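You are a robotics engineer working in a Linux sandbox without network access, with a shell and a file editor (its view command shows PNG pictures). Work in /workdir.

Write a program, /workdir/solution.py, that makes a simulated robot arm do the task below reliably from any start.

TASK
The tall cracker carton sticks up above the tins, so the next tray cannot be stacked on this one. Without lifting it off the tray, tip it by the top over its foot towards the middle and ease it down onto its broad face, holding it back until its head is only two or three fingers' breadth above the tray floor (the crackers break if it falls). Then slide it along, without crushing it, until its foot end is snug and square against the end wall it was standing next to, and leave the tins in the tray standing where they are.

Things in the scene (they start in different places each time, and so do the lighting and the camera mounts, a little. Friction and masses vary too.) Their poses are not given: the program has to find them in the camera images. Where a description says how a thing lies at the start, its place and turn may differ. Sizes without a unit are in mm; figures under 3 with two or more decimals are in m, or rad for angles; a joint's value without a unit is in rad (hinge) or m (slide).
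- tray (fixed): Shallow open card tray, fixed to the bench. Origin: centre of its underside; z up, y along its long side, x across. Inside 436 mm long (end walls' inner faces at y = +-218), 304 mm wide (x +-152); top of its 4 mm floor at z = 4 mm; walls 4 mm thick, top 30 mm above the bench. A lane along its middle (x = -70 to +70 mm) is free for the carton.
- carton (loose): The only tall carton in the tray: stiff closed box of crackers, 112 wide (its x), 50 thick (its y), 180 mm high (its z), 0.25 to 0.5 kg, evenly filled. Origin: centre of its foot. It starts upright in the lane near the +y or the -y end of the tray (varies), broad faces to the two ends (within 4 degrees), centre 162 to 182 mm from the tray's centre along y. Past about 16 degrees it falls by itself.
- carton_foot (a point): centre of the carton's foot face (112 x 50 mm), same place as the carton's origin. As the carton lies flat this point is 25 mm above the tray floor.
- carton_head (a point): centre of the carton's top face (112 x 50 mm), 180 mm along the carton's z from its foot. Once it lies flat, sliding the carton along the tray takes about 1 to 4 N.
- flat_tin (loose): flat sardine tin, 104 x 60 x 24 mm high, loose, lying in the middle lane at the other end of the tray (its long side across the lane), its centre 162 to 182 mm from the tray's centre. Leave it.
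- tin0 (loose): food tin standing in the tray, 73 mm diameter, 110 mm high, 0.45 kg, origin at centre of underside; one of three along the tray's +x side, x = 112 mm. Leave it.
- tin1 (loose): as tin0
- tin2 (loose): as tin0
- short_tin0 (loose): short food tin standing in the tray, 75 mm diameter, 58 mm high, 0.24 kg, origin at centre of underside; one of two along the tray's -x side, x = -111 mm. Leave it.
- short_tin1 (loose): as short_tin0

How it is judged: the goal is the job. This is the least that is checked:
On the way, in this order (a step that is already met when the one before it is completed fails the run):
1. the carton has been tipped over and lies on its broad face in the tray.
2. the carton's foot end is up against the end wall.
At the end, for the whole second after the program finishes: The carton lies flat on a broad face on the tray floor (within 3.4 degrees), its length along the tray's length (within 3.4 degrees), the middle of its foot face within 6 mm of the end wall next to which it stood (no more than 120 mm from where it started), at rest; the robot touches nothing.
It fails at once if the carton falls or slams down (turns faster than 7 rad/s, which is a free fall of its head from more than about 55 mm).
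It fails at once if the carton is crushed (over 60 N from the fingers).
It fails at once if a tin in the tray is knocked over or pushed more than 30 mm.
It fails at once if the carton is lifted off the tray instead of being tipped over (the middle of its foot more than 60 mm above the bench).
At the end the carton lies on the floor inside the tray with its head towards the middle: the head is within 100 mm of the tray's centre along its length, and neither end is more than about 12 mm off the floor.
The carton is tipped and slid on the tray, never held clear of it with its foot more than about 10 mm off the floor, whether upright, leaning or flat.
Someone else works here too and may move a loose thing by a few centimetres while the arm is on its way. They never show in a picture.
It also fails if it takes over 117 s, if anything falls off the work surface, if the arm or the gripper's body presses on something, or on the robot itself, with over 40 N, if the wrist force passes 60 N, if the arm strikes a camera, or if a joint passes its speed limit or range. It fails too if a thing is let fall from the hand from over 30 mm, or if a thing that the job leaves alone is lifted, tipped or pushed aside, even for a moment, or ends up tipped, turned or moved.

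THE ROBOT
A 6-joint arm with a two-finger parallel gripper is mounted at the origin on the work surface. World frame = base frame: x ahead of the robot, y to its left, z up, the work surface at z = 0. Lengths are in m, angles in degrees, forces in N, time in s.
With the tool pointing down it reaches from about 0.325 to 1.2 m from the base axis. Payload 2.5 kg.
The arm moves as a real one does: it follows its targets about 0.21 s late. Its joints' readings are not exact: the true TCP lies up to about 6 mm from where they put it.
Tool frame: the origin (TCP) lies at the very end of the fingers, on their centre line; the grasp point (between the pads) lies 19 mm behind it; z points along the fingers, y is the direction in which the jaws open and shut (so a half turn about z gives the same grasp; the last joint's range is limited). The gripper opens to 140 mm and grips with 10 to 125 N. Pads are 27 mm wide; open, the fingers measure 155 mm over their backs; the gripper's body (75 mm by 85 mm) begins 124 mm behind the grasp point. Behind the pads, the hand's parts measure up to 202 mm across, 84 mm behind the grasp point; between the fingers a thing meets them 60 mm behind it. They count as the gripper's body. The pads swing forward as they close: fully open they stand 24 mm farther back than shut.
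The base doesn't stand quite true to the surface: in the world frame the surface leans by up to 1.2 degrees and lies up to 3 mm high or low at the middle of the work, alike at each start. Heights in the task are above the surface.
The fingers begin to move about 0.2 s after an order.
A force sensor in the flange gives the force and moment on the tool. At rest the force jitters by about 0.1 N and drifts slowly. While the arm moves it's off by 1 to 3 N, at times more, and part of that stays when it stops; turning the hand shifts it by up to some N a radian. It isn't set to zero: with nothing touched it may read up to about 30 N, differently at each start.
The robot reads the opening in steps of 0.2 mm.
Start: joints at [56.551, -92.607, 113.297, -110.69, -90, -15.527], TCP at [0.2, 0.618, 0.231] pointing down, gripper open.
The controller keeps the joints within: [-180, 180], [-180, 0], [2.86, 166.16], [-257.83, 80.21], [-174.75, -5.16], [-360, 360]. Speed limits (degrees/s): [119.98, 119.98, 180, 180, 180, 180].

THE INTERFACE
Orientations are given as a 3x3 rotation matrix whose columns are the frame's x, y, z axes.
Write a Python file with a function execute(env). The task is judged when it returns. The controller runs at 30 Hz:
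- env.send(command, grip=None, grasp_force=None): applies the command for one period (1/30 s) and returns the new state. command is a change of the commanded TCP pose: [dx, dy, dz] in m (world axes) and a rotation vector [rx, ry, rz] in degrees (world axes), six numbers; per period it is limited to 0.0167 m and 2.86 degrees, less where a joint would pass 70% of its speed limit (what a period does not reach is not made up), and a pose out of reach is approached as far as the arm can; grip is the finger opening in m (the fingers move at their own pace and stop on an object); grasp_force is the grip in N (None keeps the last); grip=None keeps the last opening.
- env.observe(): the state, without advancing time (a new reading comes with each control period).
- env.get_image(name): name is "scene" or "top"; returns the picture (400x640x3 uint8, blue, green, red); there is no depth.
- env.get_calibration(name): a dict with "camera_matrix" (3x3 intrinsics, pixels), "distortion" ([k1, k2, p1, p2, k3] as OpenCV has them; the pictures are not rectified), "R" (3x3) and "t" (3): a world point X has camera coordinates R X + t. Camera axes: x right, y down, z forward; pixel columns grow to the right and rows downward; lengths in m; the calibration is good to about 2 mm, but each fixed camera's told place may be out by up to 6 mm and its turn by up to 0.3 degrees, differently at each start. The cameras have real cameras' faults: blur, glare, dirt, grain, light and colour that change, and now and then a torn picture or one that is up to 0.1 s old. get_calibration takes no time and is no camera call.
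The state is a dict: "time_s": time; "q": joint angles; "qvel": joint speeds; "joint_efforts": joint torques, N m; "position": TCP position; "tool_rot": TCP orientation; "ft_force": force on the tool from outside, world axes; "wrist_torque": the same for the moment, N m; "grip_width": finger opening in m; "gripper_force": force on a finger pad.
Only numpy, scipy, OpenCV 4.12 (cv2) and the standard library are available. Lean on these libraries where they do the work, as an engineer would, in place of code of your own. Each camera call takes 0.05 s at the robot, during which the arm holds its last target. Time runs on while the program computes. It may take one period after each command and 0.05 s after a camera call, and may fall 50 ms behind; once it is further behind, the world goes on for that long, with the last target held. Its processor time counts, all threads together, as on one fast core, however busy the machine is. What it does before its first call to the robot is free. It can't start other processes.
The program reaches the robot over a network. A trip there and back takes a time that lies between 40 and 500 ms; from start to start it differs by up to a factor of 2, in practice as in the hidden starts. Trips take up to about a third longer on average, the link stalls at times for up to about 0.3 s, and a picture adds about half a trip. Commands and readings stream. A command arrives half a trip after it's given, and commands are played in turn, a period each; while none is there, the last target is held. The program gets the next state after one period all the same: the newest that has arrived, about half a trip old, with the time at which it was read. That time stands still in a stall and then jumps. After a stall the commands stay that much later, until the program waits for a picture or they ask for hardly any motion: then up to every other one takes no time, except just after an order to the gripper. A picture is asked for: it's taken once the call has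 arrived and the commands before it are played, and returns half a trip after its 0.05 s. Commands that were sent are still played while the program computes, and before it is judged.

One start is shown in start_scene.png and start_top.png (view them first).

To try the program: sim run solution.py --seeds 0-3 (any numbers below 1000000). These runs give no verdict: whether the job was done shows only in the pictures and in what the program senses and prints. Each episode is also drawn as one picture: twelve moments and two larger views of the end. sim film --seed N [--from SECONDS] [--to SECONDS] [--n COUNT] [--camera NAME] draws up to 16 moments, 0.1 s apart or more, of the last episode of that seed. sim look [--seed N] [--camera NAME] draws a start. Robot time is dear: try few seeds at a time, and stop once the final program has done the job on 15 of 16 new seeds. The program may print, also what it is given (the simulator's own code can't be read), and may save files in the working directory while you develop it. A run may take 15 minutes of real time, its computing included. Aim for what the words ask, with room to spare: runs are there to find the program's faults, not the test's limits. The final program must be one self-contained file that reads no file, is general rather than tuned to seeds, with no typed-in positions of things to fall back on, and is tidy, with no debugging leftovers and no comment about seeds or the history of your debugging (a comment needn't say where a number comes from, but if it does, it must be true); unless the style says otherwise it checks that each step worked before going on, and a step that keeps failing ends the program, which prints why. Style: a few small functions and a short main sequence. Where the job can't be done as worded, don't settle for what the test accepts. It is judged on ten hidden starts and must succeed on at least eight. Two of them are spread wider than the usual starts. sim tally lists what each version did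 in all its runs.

View /workdir/start_scene.png

View /workdir/start_top.png

```bash
cd /workdir; ls -la; sim --help; nproc; python3 -c "import cv2,scipy,numpy;print(cv2.__version__,scipy.__version__,numpy.__version__)"; python3 -c "import matplotlib"
```

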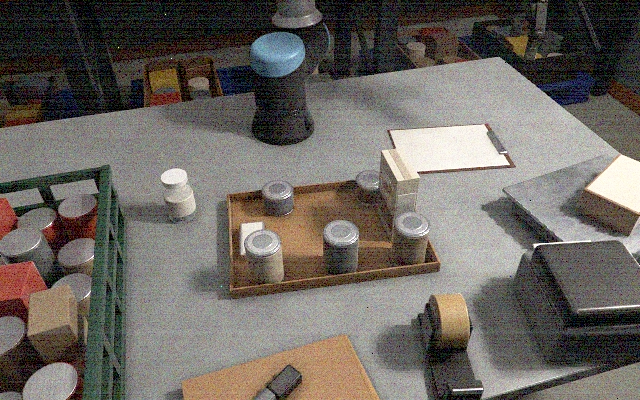

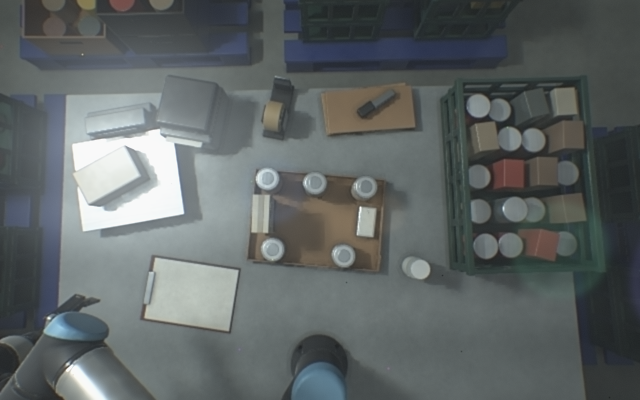

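```text
total 876
drwxr-xr-x  3 agent agent   4096 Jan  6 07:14 .
drwxr-xr-x 23 root  root    4096 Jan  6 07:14 ..
drwxr-xr-x  2 agent agent   4096 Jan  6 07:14 pics
-rw-r--r--  1 agent agent 617471 Jan  1  1970 start_scene.png
-rw-r--r--  1 agent agent 263954 Jan  1  1970 start_top.png
usage: sim [-h] {run,look,film,tally} ...

positional arguments:
  {run,look,film,tally}

options:
  -h, --help            show this help message and exit
4
4.12.0 1.16.1 2.3.5
Traceback (most recent call last):
  File "<string>", line 1, in <module>
    import matplotlib
ModuleNotFoundError: No module named 'matplotlib'
```

```bash
cd /workdir; sim run --help; sim look --help; sim film --help; mkdir -p data; cat > grab.py <<'E'
import numpy as np, cv2, pickle, time, os
def execute(env):
    s=env.observe(); print(s)
    d={'s':s}
    for n in('scene','top'):
        d[n+'_cal']=env.get_calibration(n)
        d[n]=[env.get_image(n) for _ in range(5)]
        print(n,d[n+'_cal'], env.observe()['time_s'])
    k=len(os.listdir('/workdir/data'))
    pickle.dump(d,open('/workdir/data/g_%d.pkl'%(int(time.time()*1000)%100000000),'wb'))
E
sim run grab.py --seeds 0-1; ls data pics
```

```text
usage: sim run [-h] [--seeds SEEDS] [--film] program

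positional arguments:
  program

options:
  -h, --help     show this help message and exit
  --seeds SEEDS
  --film
usage: sim look [-h] [--seed SEED] [--camera CAMERA]

options:
  -h, --help       show this help message and exit
  --seed SEED
  --camera CAMERA
usage: sim film [-h] [--seed SEED] [--from START] [--to STOP] [--n N]
                [--camera CAMERA]

options:
  -h, --help       show this help message and exit
  --seed SEED
  --from START
  --to STOP
  --n N
  --camera CAMERA
seed 0: ran (7.43 s)
  peaks (forces smoothed over 0.04 s; joint_speed as a share of its limit): {'wrist_N': 0.04, 'joint_speed': 0.0}
  printed:
    {'time_s': 0.0, 'q': array([  56.55055597,  -92.60737153,  113.29739982, -110.68957316,
            -90.00025472,  -15.52815958]), 'qvel': array([ 0.08684433, -0.05611841, -0.18130399, -0.07750417, -0.15120994,
            0.00622736]), 'joint_efforts': array([-3.45259948e-01, -3.95851362e+01, -4.49326833e+01, -4.32162658e+00,
           -1.41029712e-02,  8.14967703e-03]), 'position': array([0.20002915, 0.61846266, 0.23120725]), 'tool_rot': array([[ 3.07710098e-01,  9.51480160e-01, -6.69112971e-07],
           [ 9.51480160e-01, -3.07710098e-01, -9.07835116e-06],
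           [-8.84376383e-06,  2.15685261e-06, -1.00000000e+00]]), 'ft_force': array([  6.62970966,  12.20620602, -20.41119643]), 'wrist_torque': array([ 0.30492956, -0.38595335, -0.13067591]), 'gripper_force': 0.0, 'grip_width': 0.14012}
    scene {'camera_matrix': array([[513.88888889,   0.        , 319.5       ],
           [  0.        , 513.88888889, 199.5       ],
           [  0.        ,   0.        ,   1.        ]]), 'distortion': array([0., 0., 0., 0., 0.]), 'R': array([[ 0.27708648,  0.96083811, -0.00363515],
           [ 0.61255977, -0.17956221, -0.76975837],
           [-0.74026591,  0.21106289, -0.63832503]]), 't': array([-0.12879481, -0.22597077,  1.57712767])} 2.9167
    top {'camera_matrix': array([[366.26666667,   0.        , 319.5       ],
           [  0.        , 366.26666667, 199.5       ],
           [  0.        ,   0.        ,   1.        ]]), 'distortion': array([-0.05,  0.06,  0.  ,  0.  ,  0.  ]), 'R': array([[ 0.01110761, -0.99990462,  0.00820765],
           [-0.99626243, -0.01176956, -0.08557247],
           [ 0.08566091, -0.00722647, -0.99629814]]), 't': array([-0.01793288,  0.53697012,  1.23830791])} 5.95
seed 1: ran (8.11 s)
  peaks (forces smoothed over 0.04 s; joint_speed as a share of its limit): {'wrist_N': 0.04, 'joint_speed': 0.0}
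  printed:
    {'time_s': 0.0, 'q': array([  56.55101736,  -92.6069487 ,  113.29675638, -110.69003241,
            -90.00012439,  -15.5269392 ]), 'qvel': array([-0.0385356 ,  0.03226569, -0.15456262, -0.00959064,  0.19768327,
            0.16442804]), 'joint_efforts': array([-3.40857854e-01, -3.96117557e+01, -4.49226362e+01, -4.31861190e+00,
            8.32911672e-03,  1.89336018e-02]), 'position': array([0.20002876, 0.61847271, 0.23121094]), 'tool_rot': array([[ 3.07722703e-01,  9.51476084e-01,  3.97328986e-06],
           [ 9.51476084e-01, -3.07722703e-01,  2.07600530e-06],
           [ 3.19794088e-06,  3.14165631e-06, -1.00000000e+00]]), 'ft_force': array([  1.6695963 , -12.01876147,  -5.27361595]), 'wrist_torque': array([-0.12245473,  0.04865614, -0.13343129]), 'gripper_force': 0.0, 'grip_width': 0.14012}
    scene {'camera_matrix': array([[513.88888889,   0.        , 319.5       ],
           [  0.        , 513.88888889, 199.5       ],
           [  0.        ,   0.        ,   1.        ]]), 'distortion': array([0., 0., 0., 0., 0.]), 'R': array([[ 0.28104905,  0.9593809 , -0.02448914],
           [ 0.63317896, -0.2045436 , -0.74648933],
           [-0.7211767 ,  0.19429411, -0.66494659]]), 't': array([-0.13256432, -0.26470106,  1.55425804])} 3.2083
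    top {'camera_matrix': array([[366.26666667,   0.        , 319.5       ],
           [  0.        , 366.26666667, 199.5       ],
           [  0.        ,   0.        ,   1.        ]]), 'distortion': array([-0.05,  0.06,  0.  ,  0.  ,  0.  ]), 'R': array([[ 0.01446459, -0.99931141,  0.03416837],
           [-0.99593178, -0.01743847, -0.08840699],
           [ 0.08894196, -0.03275059, -0.99549823]]), 't': array([-0.03146106,  0.53843702,  1.21833764])} 6.5917
2 run
data:
g_19741404.pkl
g_19742034.pkl

pics:
```

```bash
cd /workdir; sed -i 's/range(5)/range(3)/; /print/d' grab.py; sed -i 's/    d={.s.:s}/    d={}/' grab.py; cat grab.py; sim run grab.py --seeds 2-13 | grep seed; ls data
cat > mont.py <<'E'
import pickle,glob,cv2,numpy as np
fs=sorted(glob.glob('data/g_*.pkl'))
def proj(c,P):
    return cv2.projectPoints(np.array(P,float).reshape(-1,3),cv2.Rodrigues(c['R'])[0],c['t'],c['camera_matrix'],c['distortion'])[0].reshape(-1,2)
for n,(w,h) in(('top',(220,170)),('scene',(300,200))):
    T=[]
    for f in fs:
        d=pickle.load(open(f,'rb')); im=np.median(d[n],0).astype(np.uint8)
        u,v=proj(d[n+'_cal'],[.55,0,.03])[0].astype(int)
        T.append(cv2.resize(im[v-h//2:v+h//2,u-w//2:u+w//2],None,fx=2 if n=='top' else 1.6,fy=2 if n=='top' else 1.6,interpolation=cv2.INTER_CUBIC))
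    while len(T)%4:T.append(T[0]*0)
    cv2.imwrite(f'm_{n}.png',np.vstack([np.hstack(T[i:i+4]) for i in range(0,len(T),4)]))
E
python3 mont.py
```

View /workdir/m_top.png

View /workdir/m_scene.png

```text
import numpy as np, cv2, pickle, time, os
def execute(env):
    d={}
    for n in('scene','top'):
        d[n+'_cal']=env.get_calibration(n)
        d[n]=[env.get_image(n) for _ in range(3)]
    k=len(os.listdir('/workdir/data'))
    pickle.dump(d,open('/workdir/data/g_%d.pkl'%(int(time.time()*1000)%100000000),'wb'))
seed 2: ran (5.01 s)
seed 3: ran (4.6 s)
seed 4: ran (4.23 s)
seed 5: ran (5.52 s)
seed 6: ran (4.83 s)
seed 7: ran (4.38 s)
seed 8: ran (4.55 s)
seed 9: ran (5.13 s)
seed 10: ran (5.39 s)
seed 11: ran (6.02 s)
seed 12: ran (4.19 s)
seed 13: ran (4.8 s)
g_19741404.pkl
g_19742034.pkl
g_19783927.pkl
g_19784086.pkl
g_19784164.pkl
g_19785749.pkl
g_19807811.pkl
g_19808163.pkl
g_19809147.pkl
g_19811683.pkl
g_19827197.pkl
g_19827972.pkl
g_19828336.pkl
g_19831473.pkl
```

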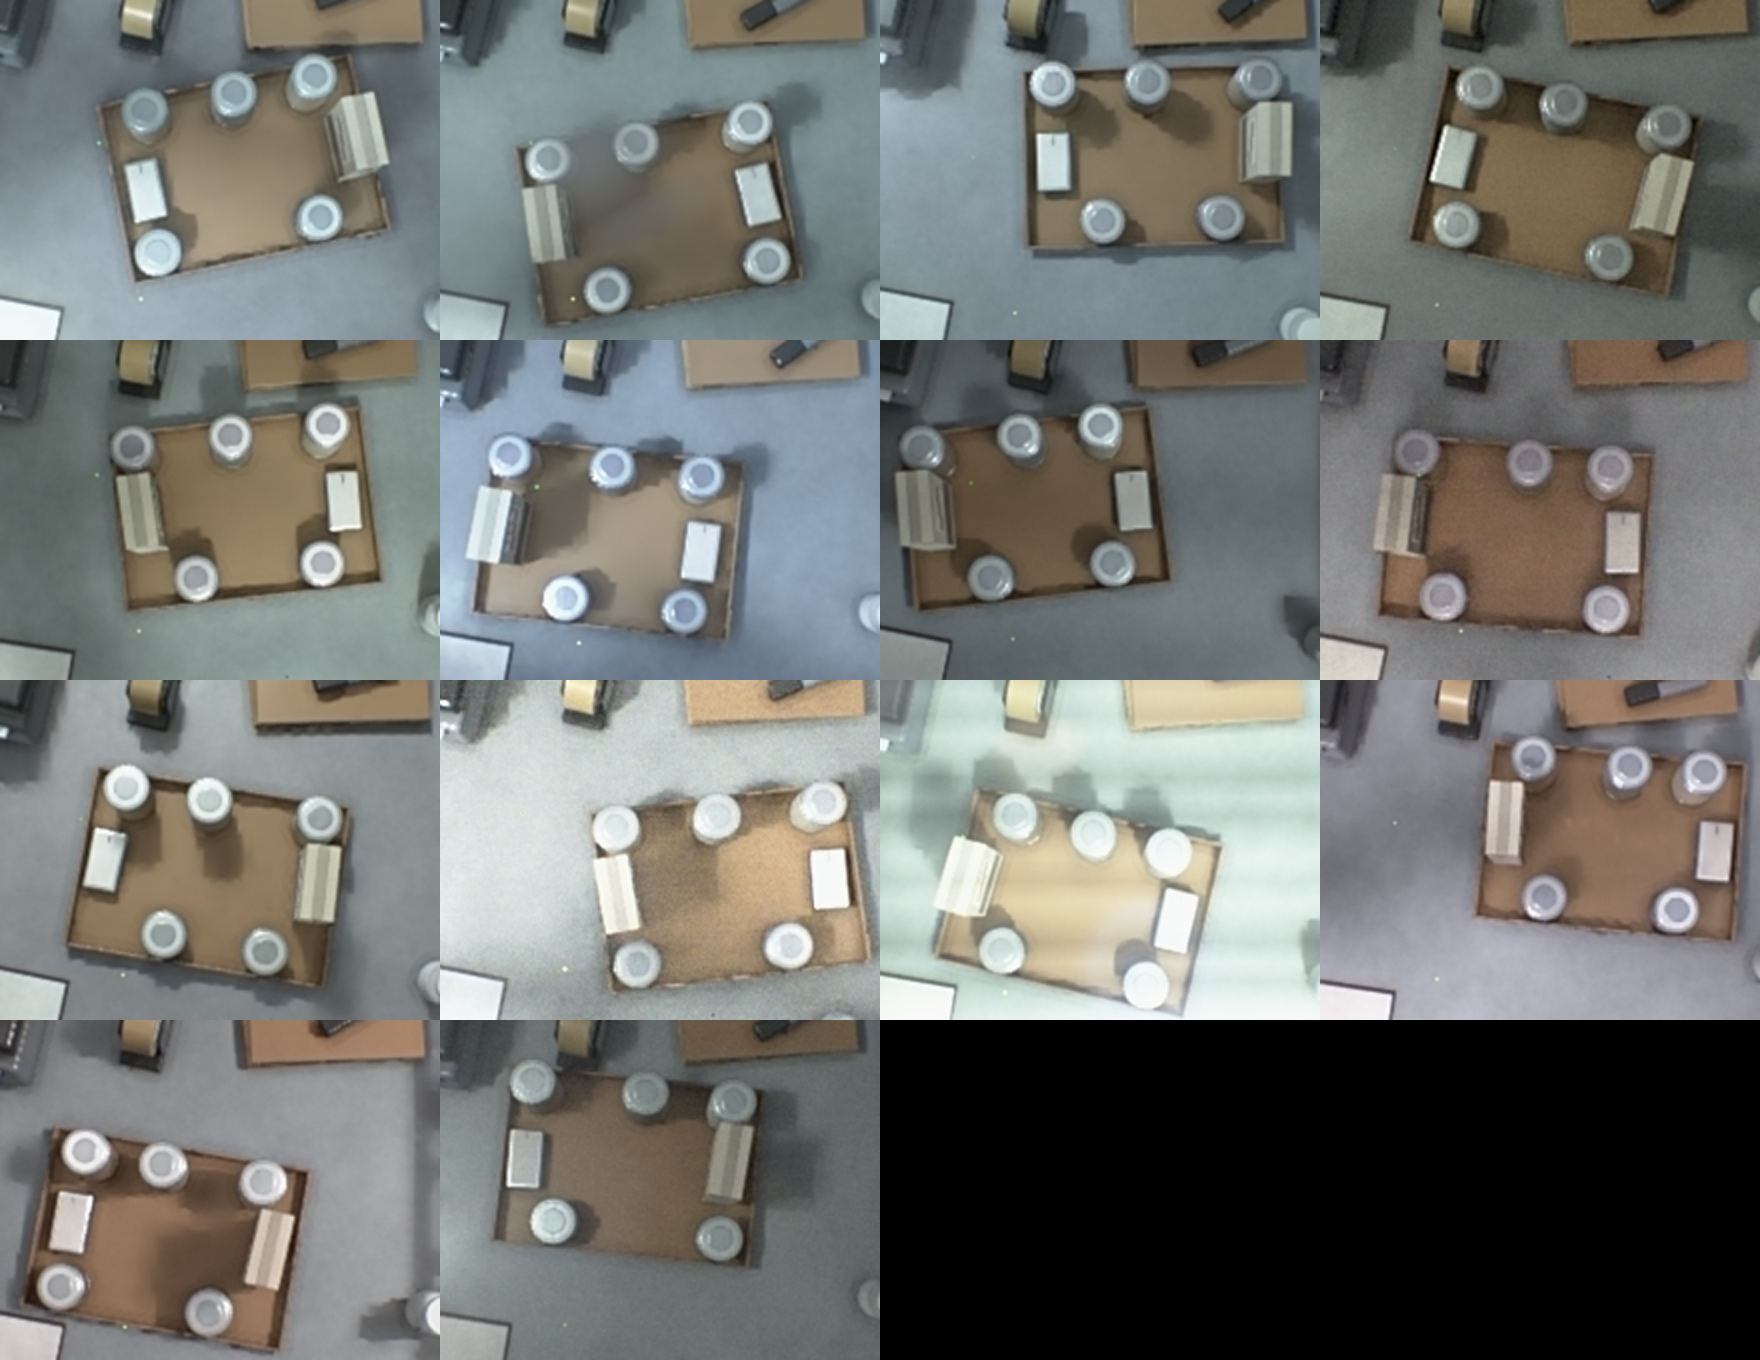

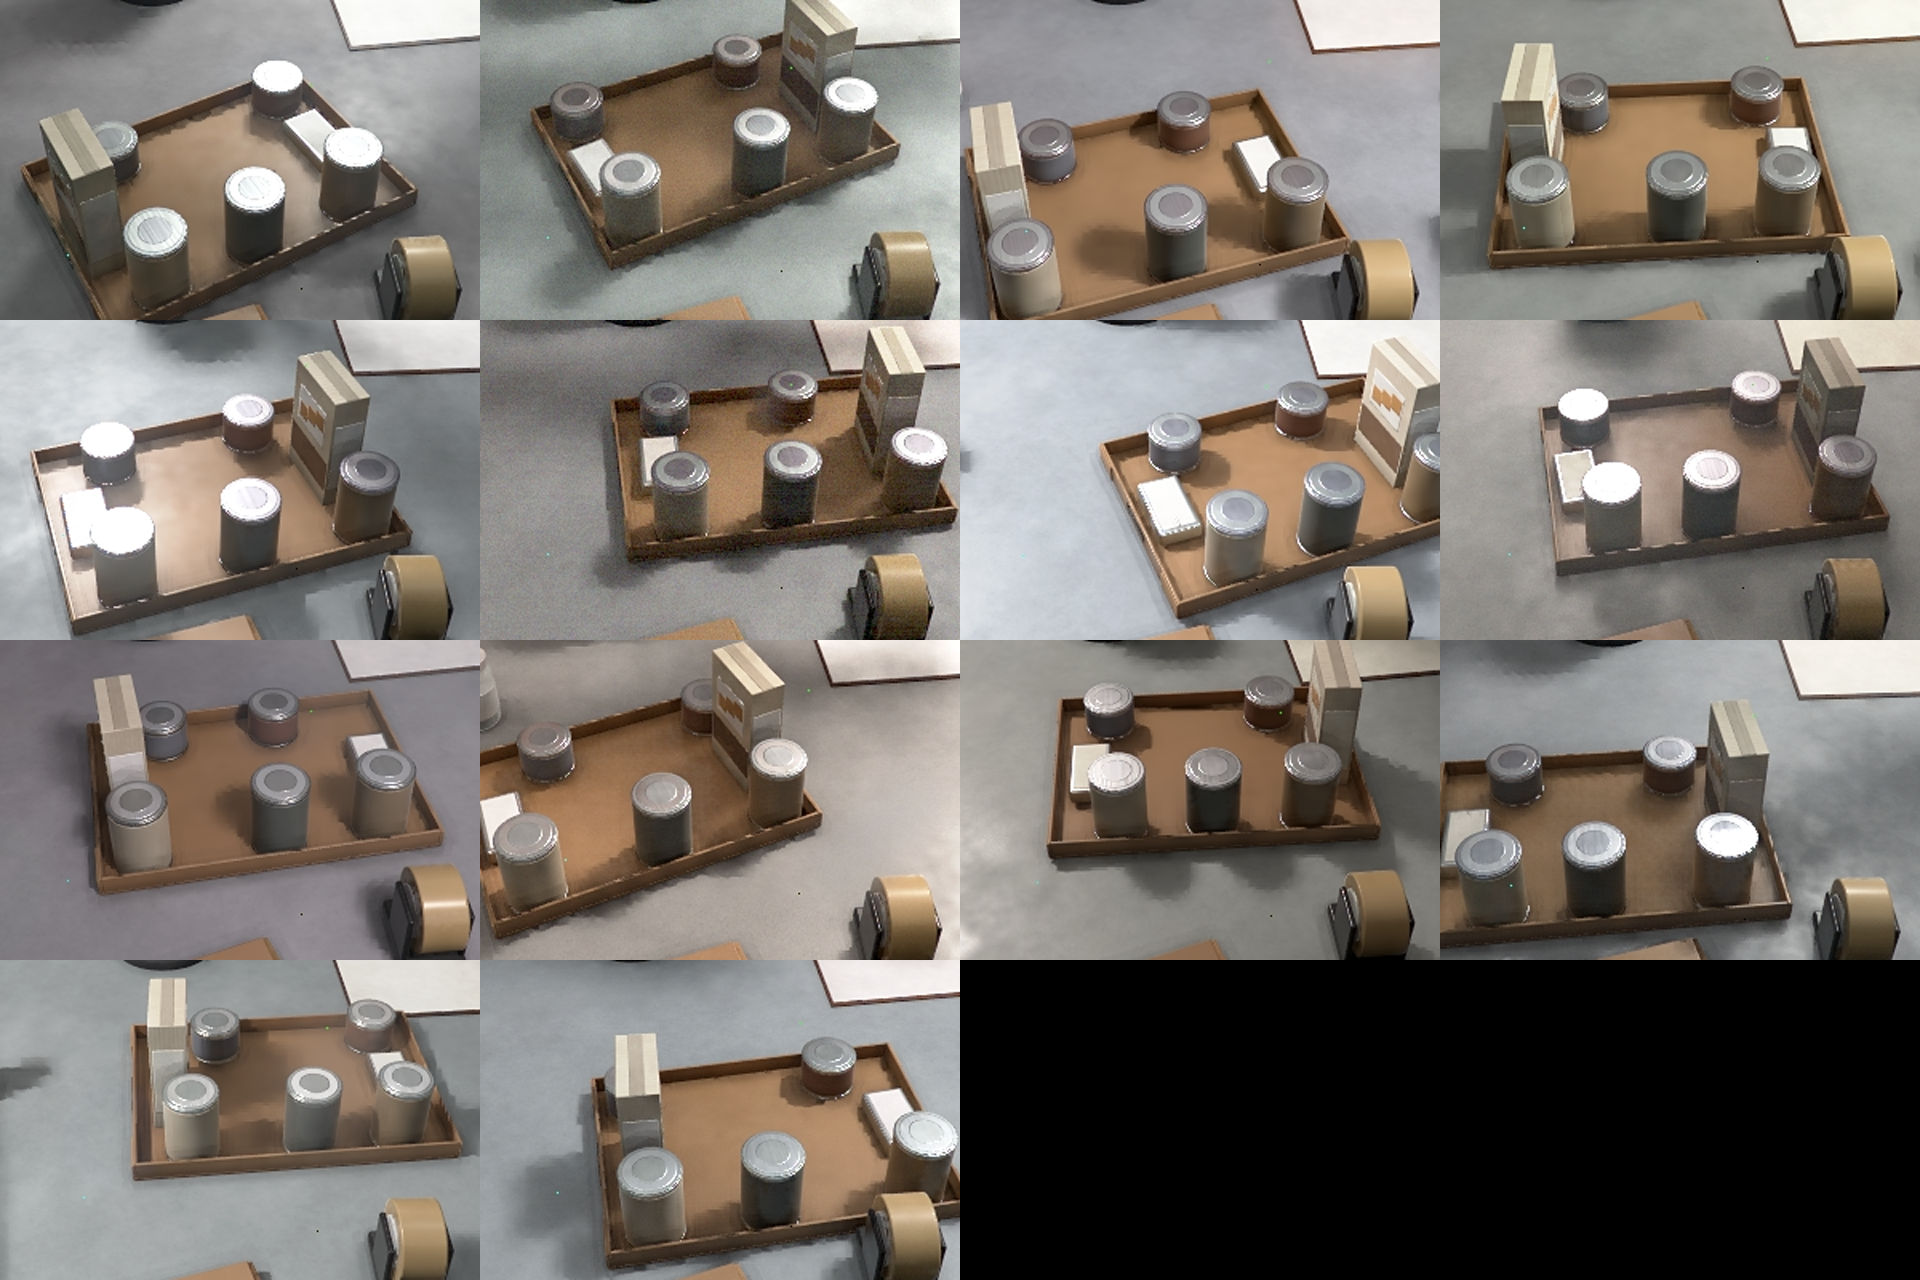

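```bash
cd /workdir; cat > z.py <<'E'
import pickle,glob,cv2,numpy as np
fs=sorted(glob.glob('data/g_*.pkl'))
def proj(c,P):
    return cv2.projectPoints(np.array(P,float).reshape(-1,3),cv2.Rodrigues(c['R'])[0],c['t'],c['camera_matrix'],c['distortion'])[0].reshape(-1,2)
rows=[]
for i in (0,5,10):
    d=pickle.load(open(fs[i],'rb'));r=[]
    for n,(w,h) in(('top',(200,150)),('scene',(300,225))):
        im=np.median(d[n],0).astype(np.uint8);c=d[n+'_cal'];print(n,-c['R'].T@c['t'])
        u,v=proj(c,[.55,0,.03])[0].astype(int)
        r.append(cv2.resize(im[v-h//2:v+h//2,u-w//2:u+w//2],(840,630),interpolation=cv2.INTER_CUBIC))
    rows.append(np.hstack(r))
cv2.imwrite('z.png',np.vstack(rows))
E
python3 z.py; sim film --seed 0 --n 2; sim look --seed 0 --camera x; ls pics
```

View /workdir/z.png

```text
top [0.42834027 0.0178514  1.26152954]
scene [ 1.3257549  -0.22894641  0.83265569]
top [ 0.43240394 -0.00210545  1.2928307 ]
scene [ 1.35376179 -0.23011503  0.82821757]
top [ 0.44189988 -0.00231841  1.29797396]
scene [ 1.32312906 -0.23417021  0.84154486]
picture: /workdir/pics/part_0_0.png
part_0_0.png
refused: cameras: scene, top
```

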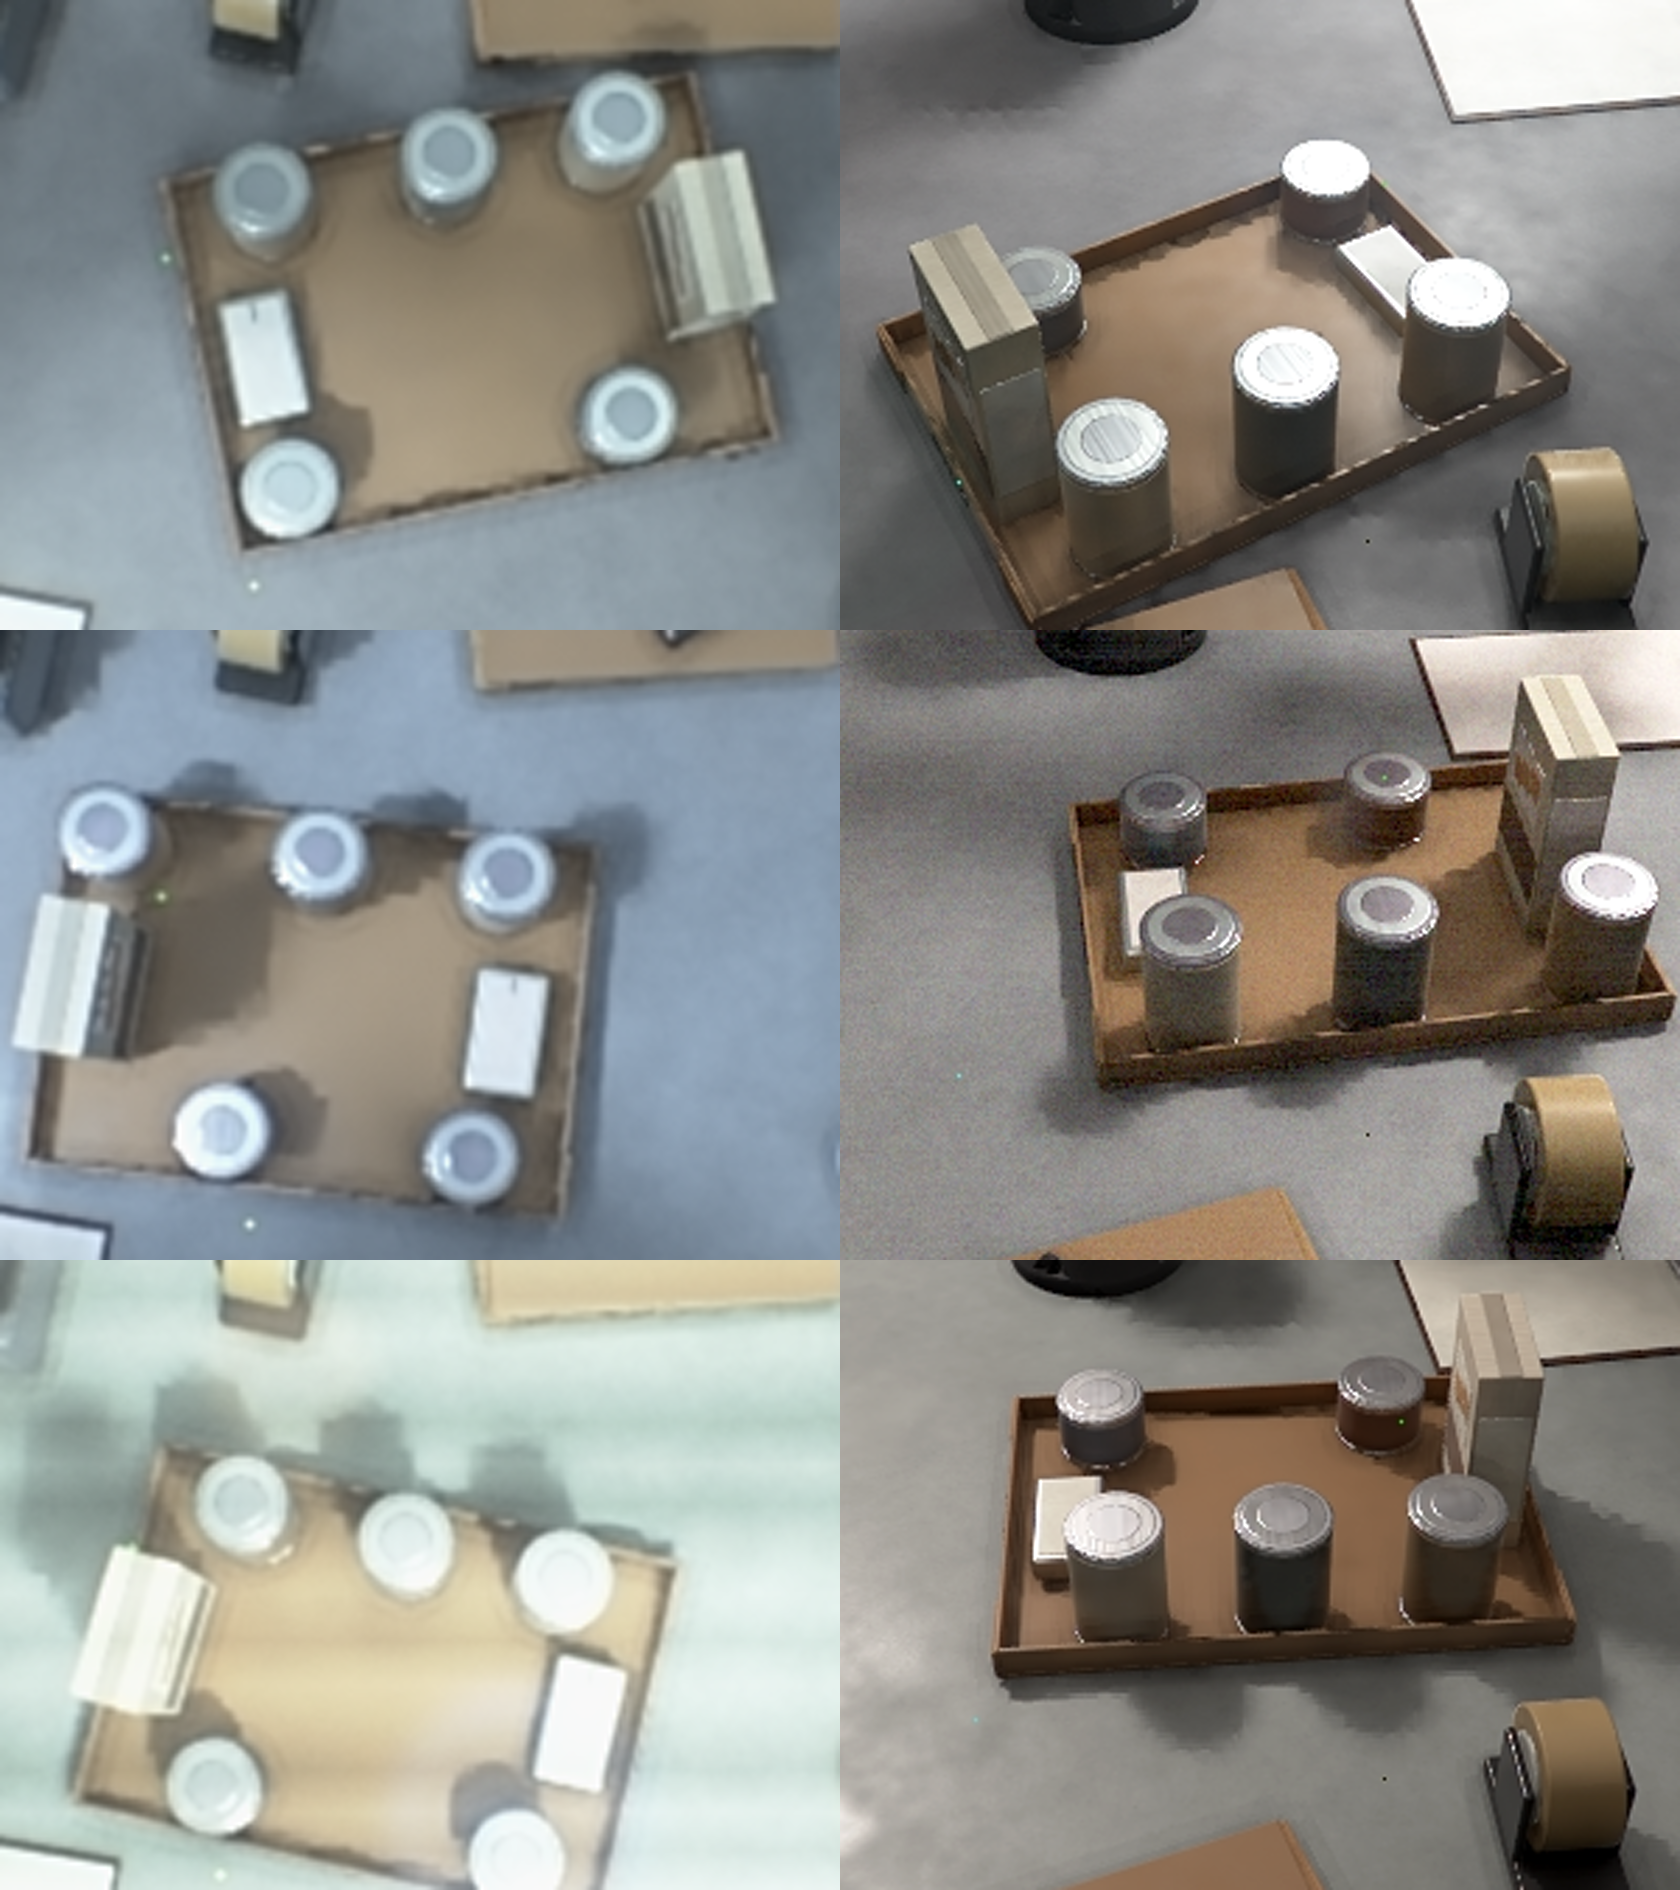

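```bash
cd /workdir; cat > vis.py <<'E'
import itertools

import cv2
import numpy as np
from scipy.optimize import minimize
from scipy.spatial.transform import Rotation

TRAY = np.array([0.312, 0.444, 0.030])      # outside size
WALL_Y, FLOOR_Z = 0.218, 0.004
WIDTH, THICK, LENGTH = 0.112, 0.050, 0.180  # carton
UPRIGHT = np.array([WIDTH, THICK, LENGTH])
LYING = np.array([WIDTH, LENGTH, THICK])


class Failure(Exception):
    """A step did not work; the message says why."""


def rot_z(yaw):
    return Rotation.from_euler("z", yaw).as_matrix()


def place(points, poses):
    """Points (n, 3) moved by each planar pose (x, y, yaw) in poses: (m, n, 3)."""
    x, y, yaw = np.atleast_2d(poses).T[:, :, None]
    px, py, pz = points.T
    c, s = np.cos(yaw), np.sin(yaw)
    return np.stack([x + c * px - s * py, y + s * px + c * py, pz + 0 * x], axis=-1)


class View:
    """One camera's undistorted picture, as gradient maps, and its projection."""

    def __init__(self, env, name, shots=3):
        cal = env.get_calibration(name)
        picture = np.median([env.get_image(name) for _ in range(shots)], axis=0)
        picture = cv2.undistort(picture.astype(np.float32), cal["camera_matrix"], cal["distortion"])
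        self.picture = picture
        self.matrix = cal["camera_matrix"] @ np.column_stack([cal["R"], cal["t"]])
        self.eye = -cal["R"].T @ cal["t"]
        log = np.log(cv2.GaussianBlur(picture, (0, 0), 0.8) + 25)
        self.brown = log[..., 2] - log[..., 0]
        channels = np.dstack([log.mean(axis=2), self.brown])
        self.gradient = np.dstack([cv2.Sobel(channels, -1, *d, scale=1 / 8) for d in ((1, 0), (0, 1))])

    def project(self, points):
        p = points @ self.matrix[:, :3].T + self.matrix[:, 3]
        return (p[..., :2] / p[..., 2:]).astype(np.float32)

    def edge_strength(self, points, ahead):
        """0..1 for each point: how clear an edge runs through it towards its `ahead` point."""
        pixels = self.project(points)
        along = self.project(ahead) - pixels
        along /= np.linalg.norm(along, axis=-1, keepdims=True) + 1e-9
        g = cv2.remap(self.gradient, pixels, None, cv2.INTER_CUBIC)
        gx, gy, tx, ty = g[..., :2], g[..., 2:], along[..., :1], along[..., 1:]
        across = np.linalg.norm(gx * ty - gy * tx, axis=-1)
        lengthwise = np.linalg.norm(gx * tx + gy * ty, axis=-1)
        strength = np.maximum(across - lengthwise, 0)
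        return strength / (strength + 0.04)


def box_edges(size, base, eye, outline_only=False):
    """Sample points, and points just ahead of them, on the edges of a box seen from `eye`."""
    centre = np.array([0, 0, base + size[2] / 2])
    points, ahead = [], []
    for axis, signs in itertools.product(range(3), itertools.product((-1, 1), repeat=2)):
        others = [a for a in range(3) if a != axis]
        faces_seen = sum(s * (eye - centre)[a] > size[a] / 2 for a, s in zip(others, signs))
        if faces_seen == 0 or (outline_only and faces_seen == 2):
            continue
        middle, direction = centre.copy(), np.eye(3)[axis]
        middle[others] += np.array(signs) * size[others] / 2
        ...
E
cat > vis.py <<'E'
import itertools

import cv2
import numpy as np
from scipy.optimize import minimize
from scipy.spatial.transform import Rotation

TRAY = np.array([0.312, 0.444, 0.030])      # outside size
WALL_Y, FLOOR_Z = 0.218, 0.004
WIDTH, THICK, LENGTH = 0.112, 0.050, 0.180  # carton
UPRIGHT = np.array([WIDTH, THICK, LENGTH])
LYING = np.array([WIDTH, LENGTH, THICK])


class Failure(Exception):
    """A step did not work; the message says why."""


def place(points, poses):
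    """Points (n, 3) moved by each planar pose (x, y, yaw) in poses: (m, n, 3)."""
    x, y, yaw = np.atleast_2d(poses).T[:, :, None]
    px, py, pz = np.atleast_2d(points).T
    c, s = np.cos(yaw), np.sin(yaw)
    return np.stack([x + c * px - s * py, y + s * px + c * py, pz + 0 * x], axis=-1)


def compose(frame, poses):
    """Planar poses given in a planar frame, expressed in the world."""
    return place(poses, frame)[0] + [0, 0, frame[2]]


def grid(centre, spans, steps):
    axes = [c + np.arange(-span, span + step / 2, step) for c, span, step in zip(centre, spans, steps)]
    return np.stack(np.meshgrid(*axes), axis=-1).reshape(-1, 3)


class View:
    """One camera's undistorted picture, as gradient maps, and its projection."""

    def __init__(self, env, name, shots=3):
        cal = env.get_calibration(name)
        picture = np.median([env.get_image(name) for _ in range(shots)], axis=0)
        picture = cv2.undistort(picture.astype(np.float32), cal["camera_matrix"], cal["distortion"])
        self.picture = picture
        self.matrix = cal["camera_matrix"] @ np.column_stack([cal["R"], cal["t"]])
        self.eye = -cal["R"].T @ cal["t"]
        log = np.log(cv2.GaussianBlur(picture, (0, 0), 0.8) + 25)
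        self.brown = log[..., 2] - log[..., 0]
        channels = np.dstack([log.mean(axis=2), self.brown])
        self.gradient = np.dstack([cv2.Sobel(channels, -1, *d, scale=1 / 8) for d in ((1, 0), (0, 1))])

    def project(self, points):
        p = points @ self.matrix[:, :3].T + self.matrix[:, 3]
        return (p[..., :2] / p[..., 2:]).astype(np.float32)

    def box_edges(self, size, base, pose, outline_only=False):
        """Short segments (2, n, 3), in the box's frame, along its edges that face the camera."""
        centre = np.array([0, 0, base + size[2] / 2])
        eye = place(self.eye - [pose[0], pose[1], 0], [0, 0, -pose[2]])[0, 0] - centre
        segments = []
        for axis, signs in itertools.product(range(3), itertools.product((-1, 1), repeat=2)):
            others = [a for a in range(3) if a != axis]
            faces_seen = np.sum(signs * eye[others] > size[others] / 2)
            if faces_seen == 0 or (outline_only and faces_seen == 2):
                continue
            middle, along = centre.copy(), np.eye(3)[axis]
            middle[others] += signs * size[others] / 2
            ends = self.project(place(middle + np.outer([-0.5, 0.5], along * size), pose))[0]
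            count = int(np.linalg.norm(ends[1] - ends[0]) / 3)
            points = middle + np.outer(np.linspace(-0.5, 0.5, count + 2)[1:-1], along * size)
            segments.append([points, points + 0.002 * along])
        return np.concatenate(segments, axis=1)

    def edge_score(self, segments, poses, channels=slice(None)):
        """0..1 for each pose: how clearly the picture has edges along the segments."""
        pixels, ahead = (self.project(place(points, poses)) for points in segments)
        along = ahead - pixels
        along /= np.linalg.norm(along, axis=-1, keepdims=True) + 1e-9
        g = cv2.remap(self.gradient, pixels, None, cv2.INTER_CUBIC)
        gx, gy, tx, ty = g[..., :2][..., channels], g[..., 2:][..., channels], along[..., :1], along[..., 1:]
        across = np.linalg.norm(gx * ty - gy * tx, axis=-1)
        lengthwise = np.linalg.norm(gx * tx + gy * ty, axis=-1)
        strength = np.maximum(across - lengthwise, 0)
        return np.mean(strength / (strength + 0.04), axis=1)


def best_pose(score, centre, spans, steps):
    """Grid search of a planar pose, then local refinement. Returns the pose and its score."""
    poses = grid(centre, spans, steps)
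    start = poses[np.argmax(score(poses))]
    fit = minimize(lambda pose: -score(pose[None])[0], start, method="Nelder-Mead",
                   options={"initial_simplex": start + np.vstack([np.zeros(3), np.diag(steps) / 2]),
                            "xatol": 2e-4, "fatol": 1e-3})
    return fit.x, -fit.fun


def rough_tray(view):
    """Best match of a brown, tray-sized rectangle with a non-brown surround, within reach."""
    cell, rim = 0.005, 4
    xs, ys = np.arange(0.0, 1.2, cell), np.arange(-0.7, 0.7, cell)
    plane = np.stack(np.meshgrid(xs, ys, [TRAY[2]], indexing="ij"), axis=-1)[:, :, 0]
    brown = cv2.remap(view.brown, view.project(plane), None, cv2.INTER_LINEAR, borderMode=cv2.BORDER_REPLICATE)
    offsets = np.stack(np.meshgrid(np.arange(-60, 61), np.arange(-60, 61), [0], indexing="ij"), axis=-1).reshape(-1, 3)
    best = (-np.inf, None)
    for yaw in np.radians(np.arange(-44, 45, 2)):
        outside = np.max(np.abs(place(offsets, [0, 0, -yaw])[0, :, :2]) - TRAY[:2] / 2 / cell, axis=1)
        inner, ring = (outside < 0) & (outside > -2 * rim), (outside > 0) & (outside < rim)
        kernel = (inner / inner.sum() - ring / ring.sum()).reshape(121, 121)
        _, value, _, (j, i) = cv2.minMaxLoc(cv2.filter2D(brown, -1, kernel))
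        if value > best[0]:
            best = (value, np.array([xs[i], ys[j], yaw]))
    return best[1]


def fit_tray(view, guess):
    edges = view.box_edges(TRAY, 0, guess, outline_only=True)
    return best_pose(lambda poses: view.edge_score(edges, poses, slice(1, 2)),
                     guess, (0.018, 0.018, 0.03), (0.003, 0.003, 0.01))


def fit_carton(views, trays, size, guess, spans):
    """Pose of the carton's centre in the tray's frame, from all the views together."""
    edges = [view.box_edges(size, FLOOR_Z, compose(tray, guess)[0]) for view, tray in zip(views, trays)]

    def score(poses):
        return np.mean([view.edge_score(e, compose(tray, poses))
                        for view, tray, e in zip(views, trays, edges)], axis=0)
    return best_pose(score, guess, spans, (0.003, 0.003, 0.05))
E
cat > tv.py <<'E'
import pickle,glob,time,sys
from vis import *
np.set_printoptions(precision=1,suppress=True)
class Env:
    def __init__(s,d): s.d=d;s.i=0
    def get_calibration(s,n): return s.d[n+'_cal']
    def get_image(s,n): s.i+=1; return s.d[n][s.i%3]
U=np.array([1000,1000,57.3])
def draw(v,items,c,w=240,h=180,k=2):
    u0,v0=(v.project(np.array([c[0],c[1],.04]))-[w/2,h/2]).astype(int)
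    M=np.array([[k,0,-k*u0],[0,k,-k*v0]],float)
    im=cv2.warpAffine(v.picture,M,(w*k,h*k),flags=cv2.INTER_CUBIC).clip(0,255).astype(np.uint8)
    for e,p in items:
        for q in (v.project(place(e[0],p))[0]-[u0,v0])*k: cv2.circle(im,tuple(np.round(q).astype(int).tolist()),1,(0,0,255),-1)
    return im
if __name__=='__main__':
  T=[]
  for f in sorted(glob.glob('data/g_*.pkl')):
    env=Env(pickle.load(open(f,'rb')));t=time.process_time()
    vs=[View(env,n) for n in('top','scene')]
    r=rough_tray(vs[0]);a,sa=fit_tray(vs[0],r);b,sb=fit_tray(vs[1],a)
    cs=[fit_carton(vs,[a,b],UPRIGHT,np.array([0,s*.165,0]),(.036,.036,.15)) for s in(1,-1)]
    c,sc=max(cs,key=lambda x:x[1]);t=time.process_time()-t
    c1=fit_carton(vs[:1],[a],UPRIGHT,c,(.036,.036,.15));c2=fit_carton(vs[1:],[b],UPRIGHT,c,(.036,.036,.15))
    print(a*U,(a-r)*U,(b-a)*U,'%.2f %.2f'%(sa,sb),'|',c*U,'%.2f %.2f'%(sc,min(x[1] for x in cs)),(c1[0]-c)*U,(c2[0]-c)*U,'%.2f %.2f t%.1f'%(c1[1],c2[1],t))
    for v,tr in zip(vs,(a,b)):
        p=compose(tr,c)[0]
        T.append(draw(v,[(v.box_edges(TRAY,0,tr,True),tr),(v.box_edges(UPRIGHT,.004,p),p)],tr))
  cv2.imwrite('z.png',np.vstack([np.hstack(T[i:i+4]) for i in range(0,20,4)]))
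E
python3 tv.py
```

View /workdir/z.png

```text
[ 835.6 -245.1   -0.2] [-4.4  4.9 -0.2] [  3.5 -17.6   1.4] 0.30 0.10 | [-35.1 197.1   3.8] 0.24 0.22 [-15.5  -3.4  -1. ] [-32.   36.6   9.3] 0.39 0.25 t11.7
[ 839.  -254.6    0.1] [-6.   0.4  0.1] [-5.4 -7.7  1.7] 0.30 0.10 | [ -31.  -180.5   -3.5] 0.24 0.20 [  6.7 -10.8  -9. ] [-23.4   0.    3.7] 0.31 0.26 t11.7
[ 853.8 -257.1    0.2] [-6.2  7.9  0.2] [-29.4  -5.8   1.4] 0.34 0.09 | [-27.2 186.1   3.8] 0.25 0.24 [-19.6   4.1   2.4] [  0.6 -12.8  -2.7] 0.37 0.25 t8.6
[537.  -28.1 -11.8] [ 2.  -3.1  0.2] [-6.5  6.  -0.3] 0.48 0.60 | [  -0.9 -166.3   -3.5] 0.59 0.44 [0.6 2.8 1.2] [-3.1 -0.4  0. ] 0.65 0.58 t4.3
[559.6 -38.3   4.7] [4.6 1.7 0.7] [-5.3 -7.2  0.3] 0.49 0.43 | [ -1.5 170.1   2.6] 0.59 0.31 [-2.5 -6.  -0.1] [ 1.4  0.4 -0.6] 0.69 0.64 t3.0
[504.   88.   -6.4] [-1.   3.  -0.4] [-0.8 -2.6  0.1] 0.40 0.52 | [ -6.2 173.1  -4.3] 0.61 0.45 [ 0.6  0.1 -0.1] [-0.1 -0.1 -0.1] 0.64 0.58 t2.3
[558.1 124.    8. ] [3.1 4.  0. ] [ 3.9 -5.3 -0.3] 0.43 0.53 | [  3.5 168.9   0. ] 0.55 0.43 [-1.1 -3.5 -0.1] [ 6.  -2.6 -1.4] 0.63 0.59 t2.1
[ 839.8 -256.1    1.2] [-5.2 -1.1  1.2] [-12.4  -8.4   1.6] 0.27 0.09 | [-19.8 198.3   6. ] 0.22 0.21 [ 1.9 -0.   0.6] [-31.    0.1  -9.8] 0.36 0.16 t2.8
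[502.9  19.5  -7.5] [-2.1 -5.5  0.5] [-2.9 10.1 -0.9] 0.49 0.57 | [   8.9 -169.5    1.7] 0.63 0.36 [0.8 2.5 1.1] [-7.4 -1.   0.8] 0.74 0.59 t2.1
[ 848.9 -260.4   -0.8] [ -6.1 -15.4  -0.8] [-22.    0.1   3.7] 0.28 0.11 | [ -36.  -175.2   -3.7] 0.24 0.20 [ 5.9 -5.9 -7.5] [-34.1  -9.1  -0.5] 0.28 0.24 t6.1
[467.7  42.3 -13.2] [ 2.7  2.3 -1.2] [-4.5 -5.7 -0.8] 0.27 0.57 | [ -8.  179.6  -2.1] 0.50 0.37 [-1.3 -3.6 -0.9] [ 1.5  0.6 -0.6] 0.53 0.51 t1.6
[ 837.1 -250.1   -0.3] [-2.9 -0.1 -0.3] [ 20.1 -14.6  -1.6] 0.31 0.08 | [-39.4 196.4  -0.8] 0.26 0.21 [ 1.6  0.  -1.6] [-36.4 -36.4  -8.7] 0.38 0.24 t3.6
[469.9  96.8  -9.3] [-0.1  1.8  0.7] [  5.5 -14.   -0.3] 0.52 0.56 | [   9.  -165.    -1.4] 0.59 0.32 [ 0.1 -5.1 -2.4] [-0.   2.3 -0.6] 0.83 0.54 t3.0
[595.9  51.6  -6.8] [0.9 1.6 1.2] [-5.1 -2.6 -0.5] 0.34 0.56 | [   7.5 -158.5   -4.9] 0.62 0.35 [ 1.2  1.2 -0.7] [-1.  -0.8  1. ] 0.68 0.56 t5.4
```

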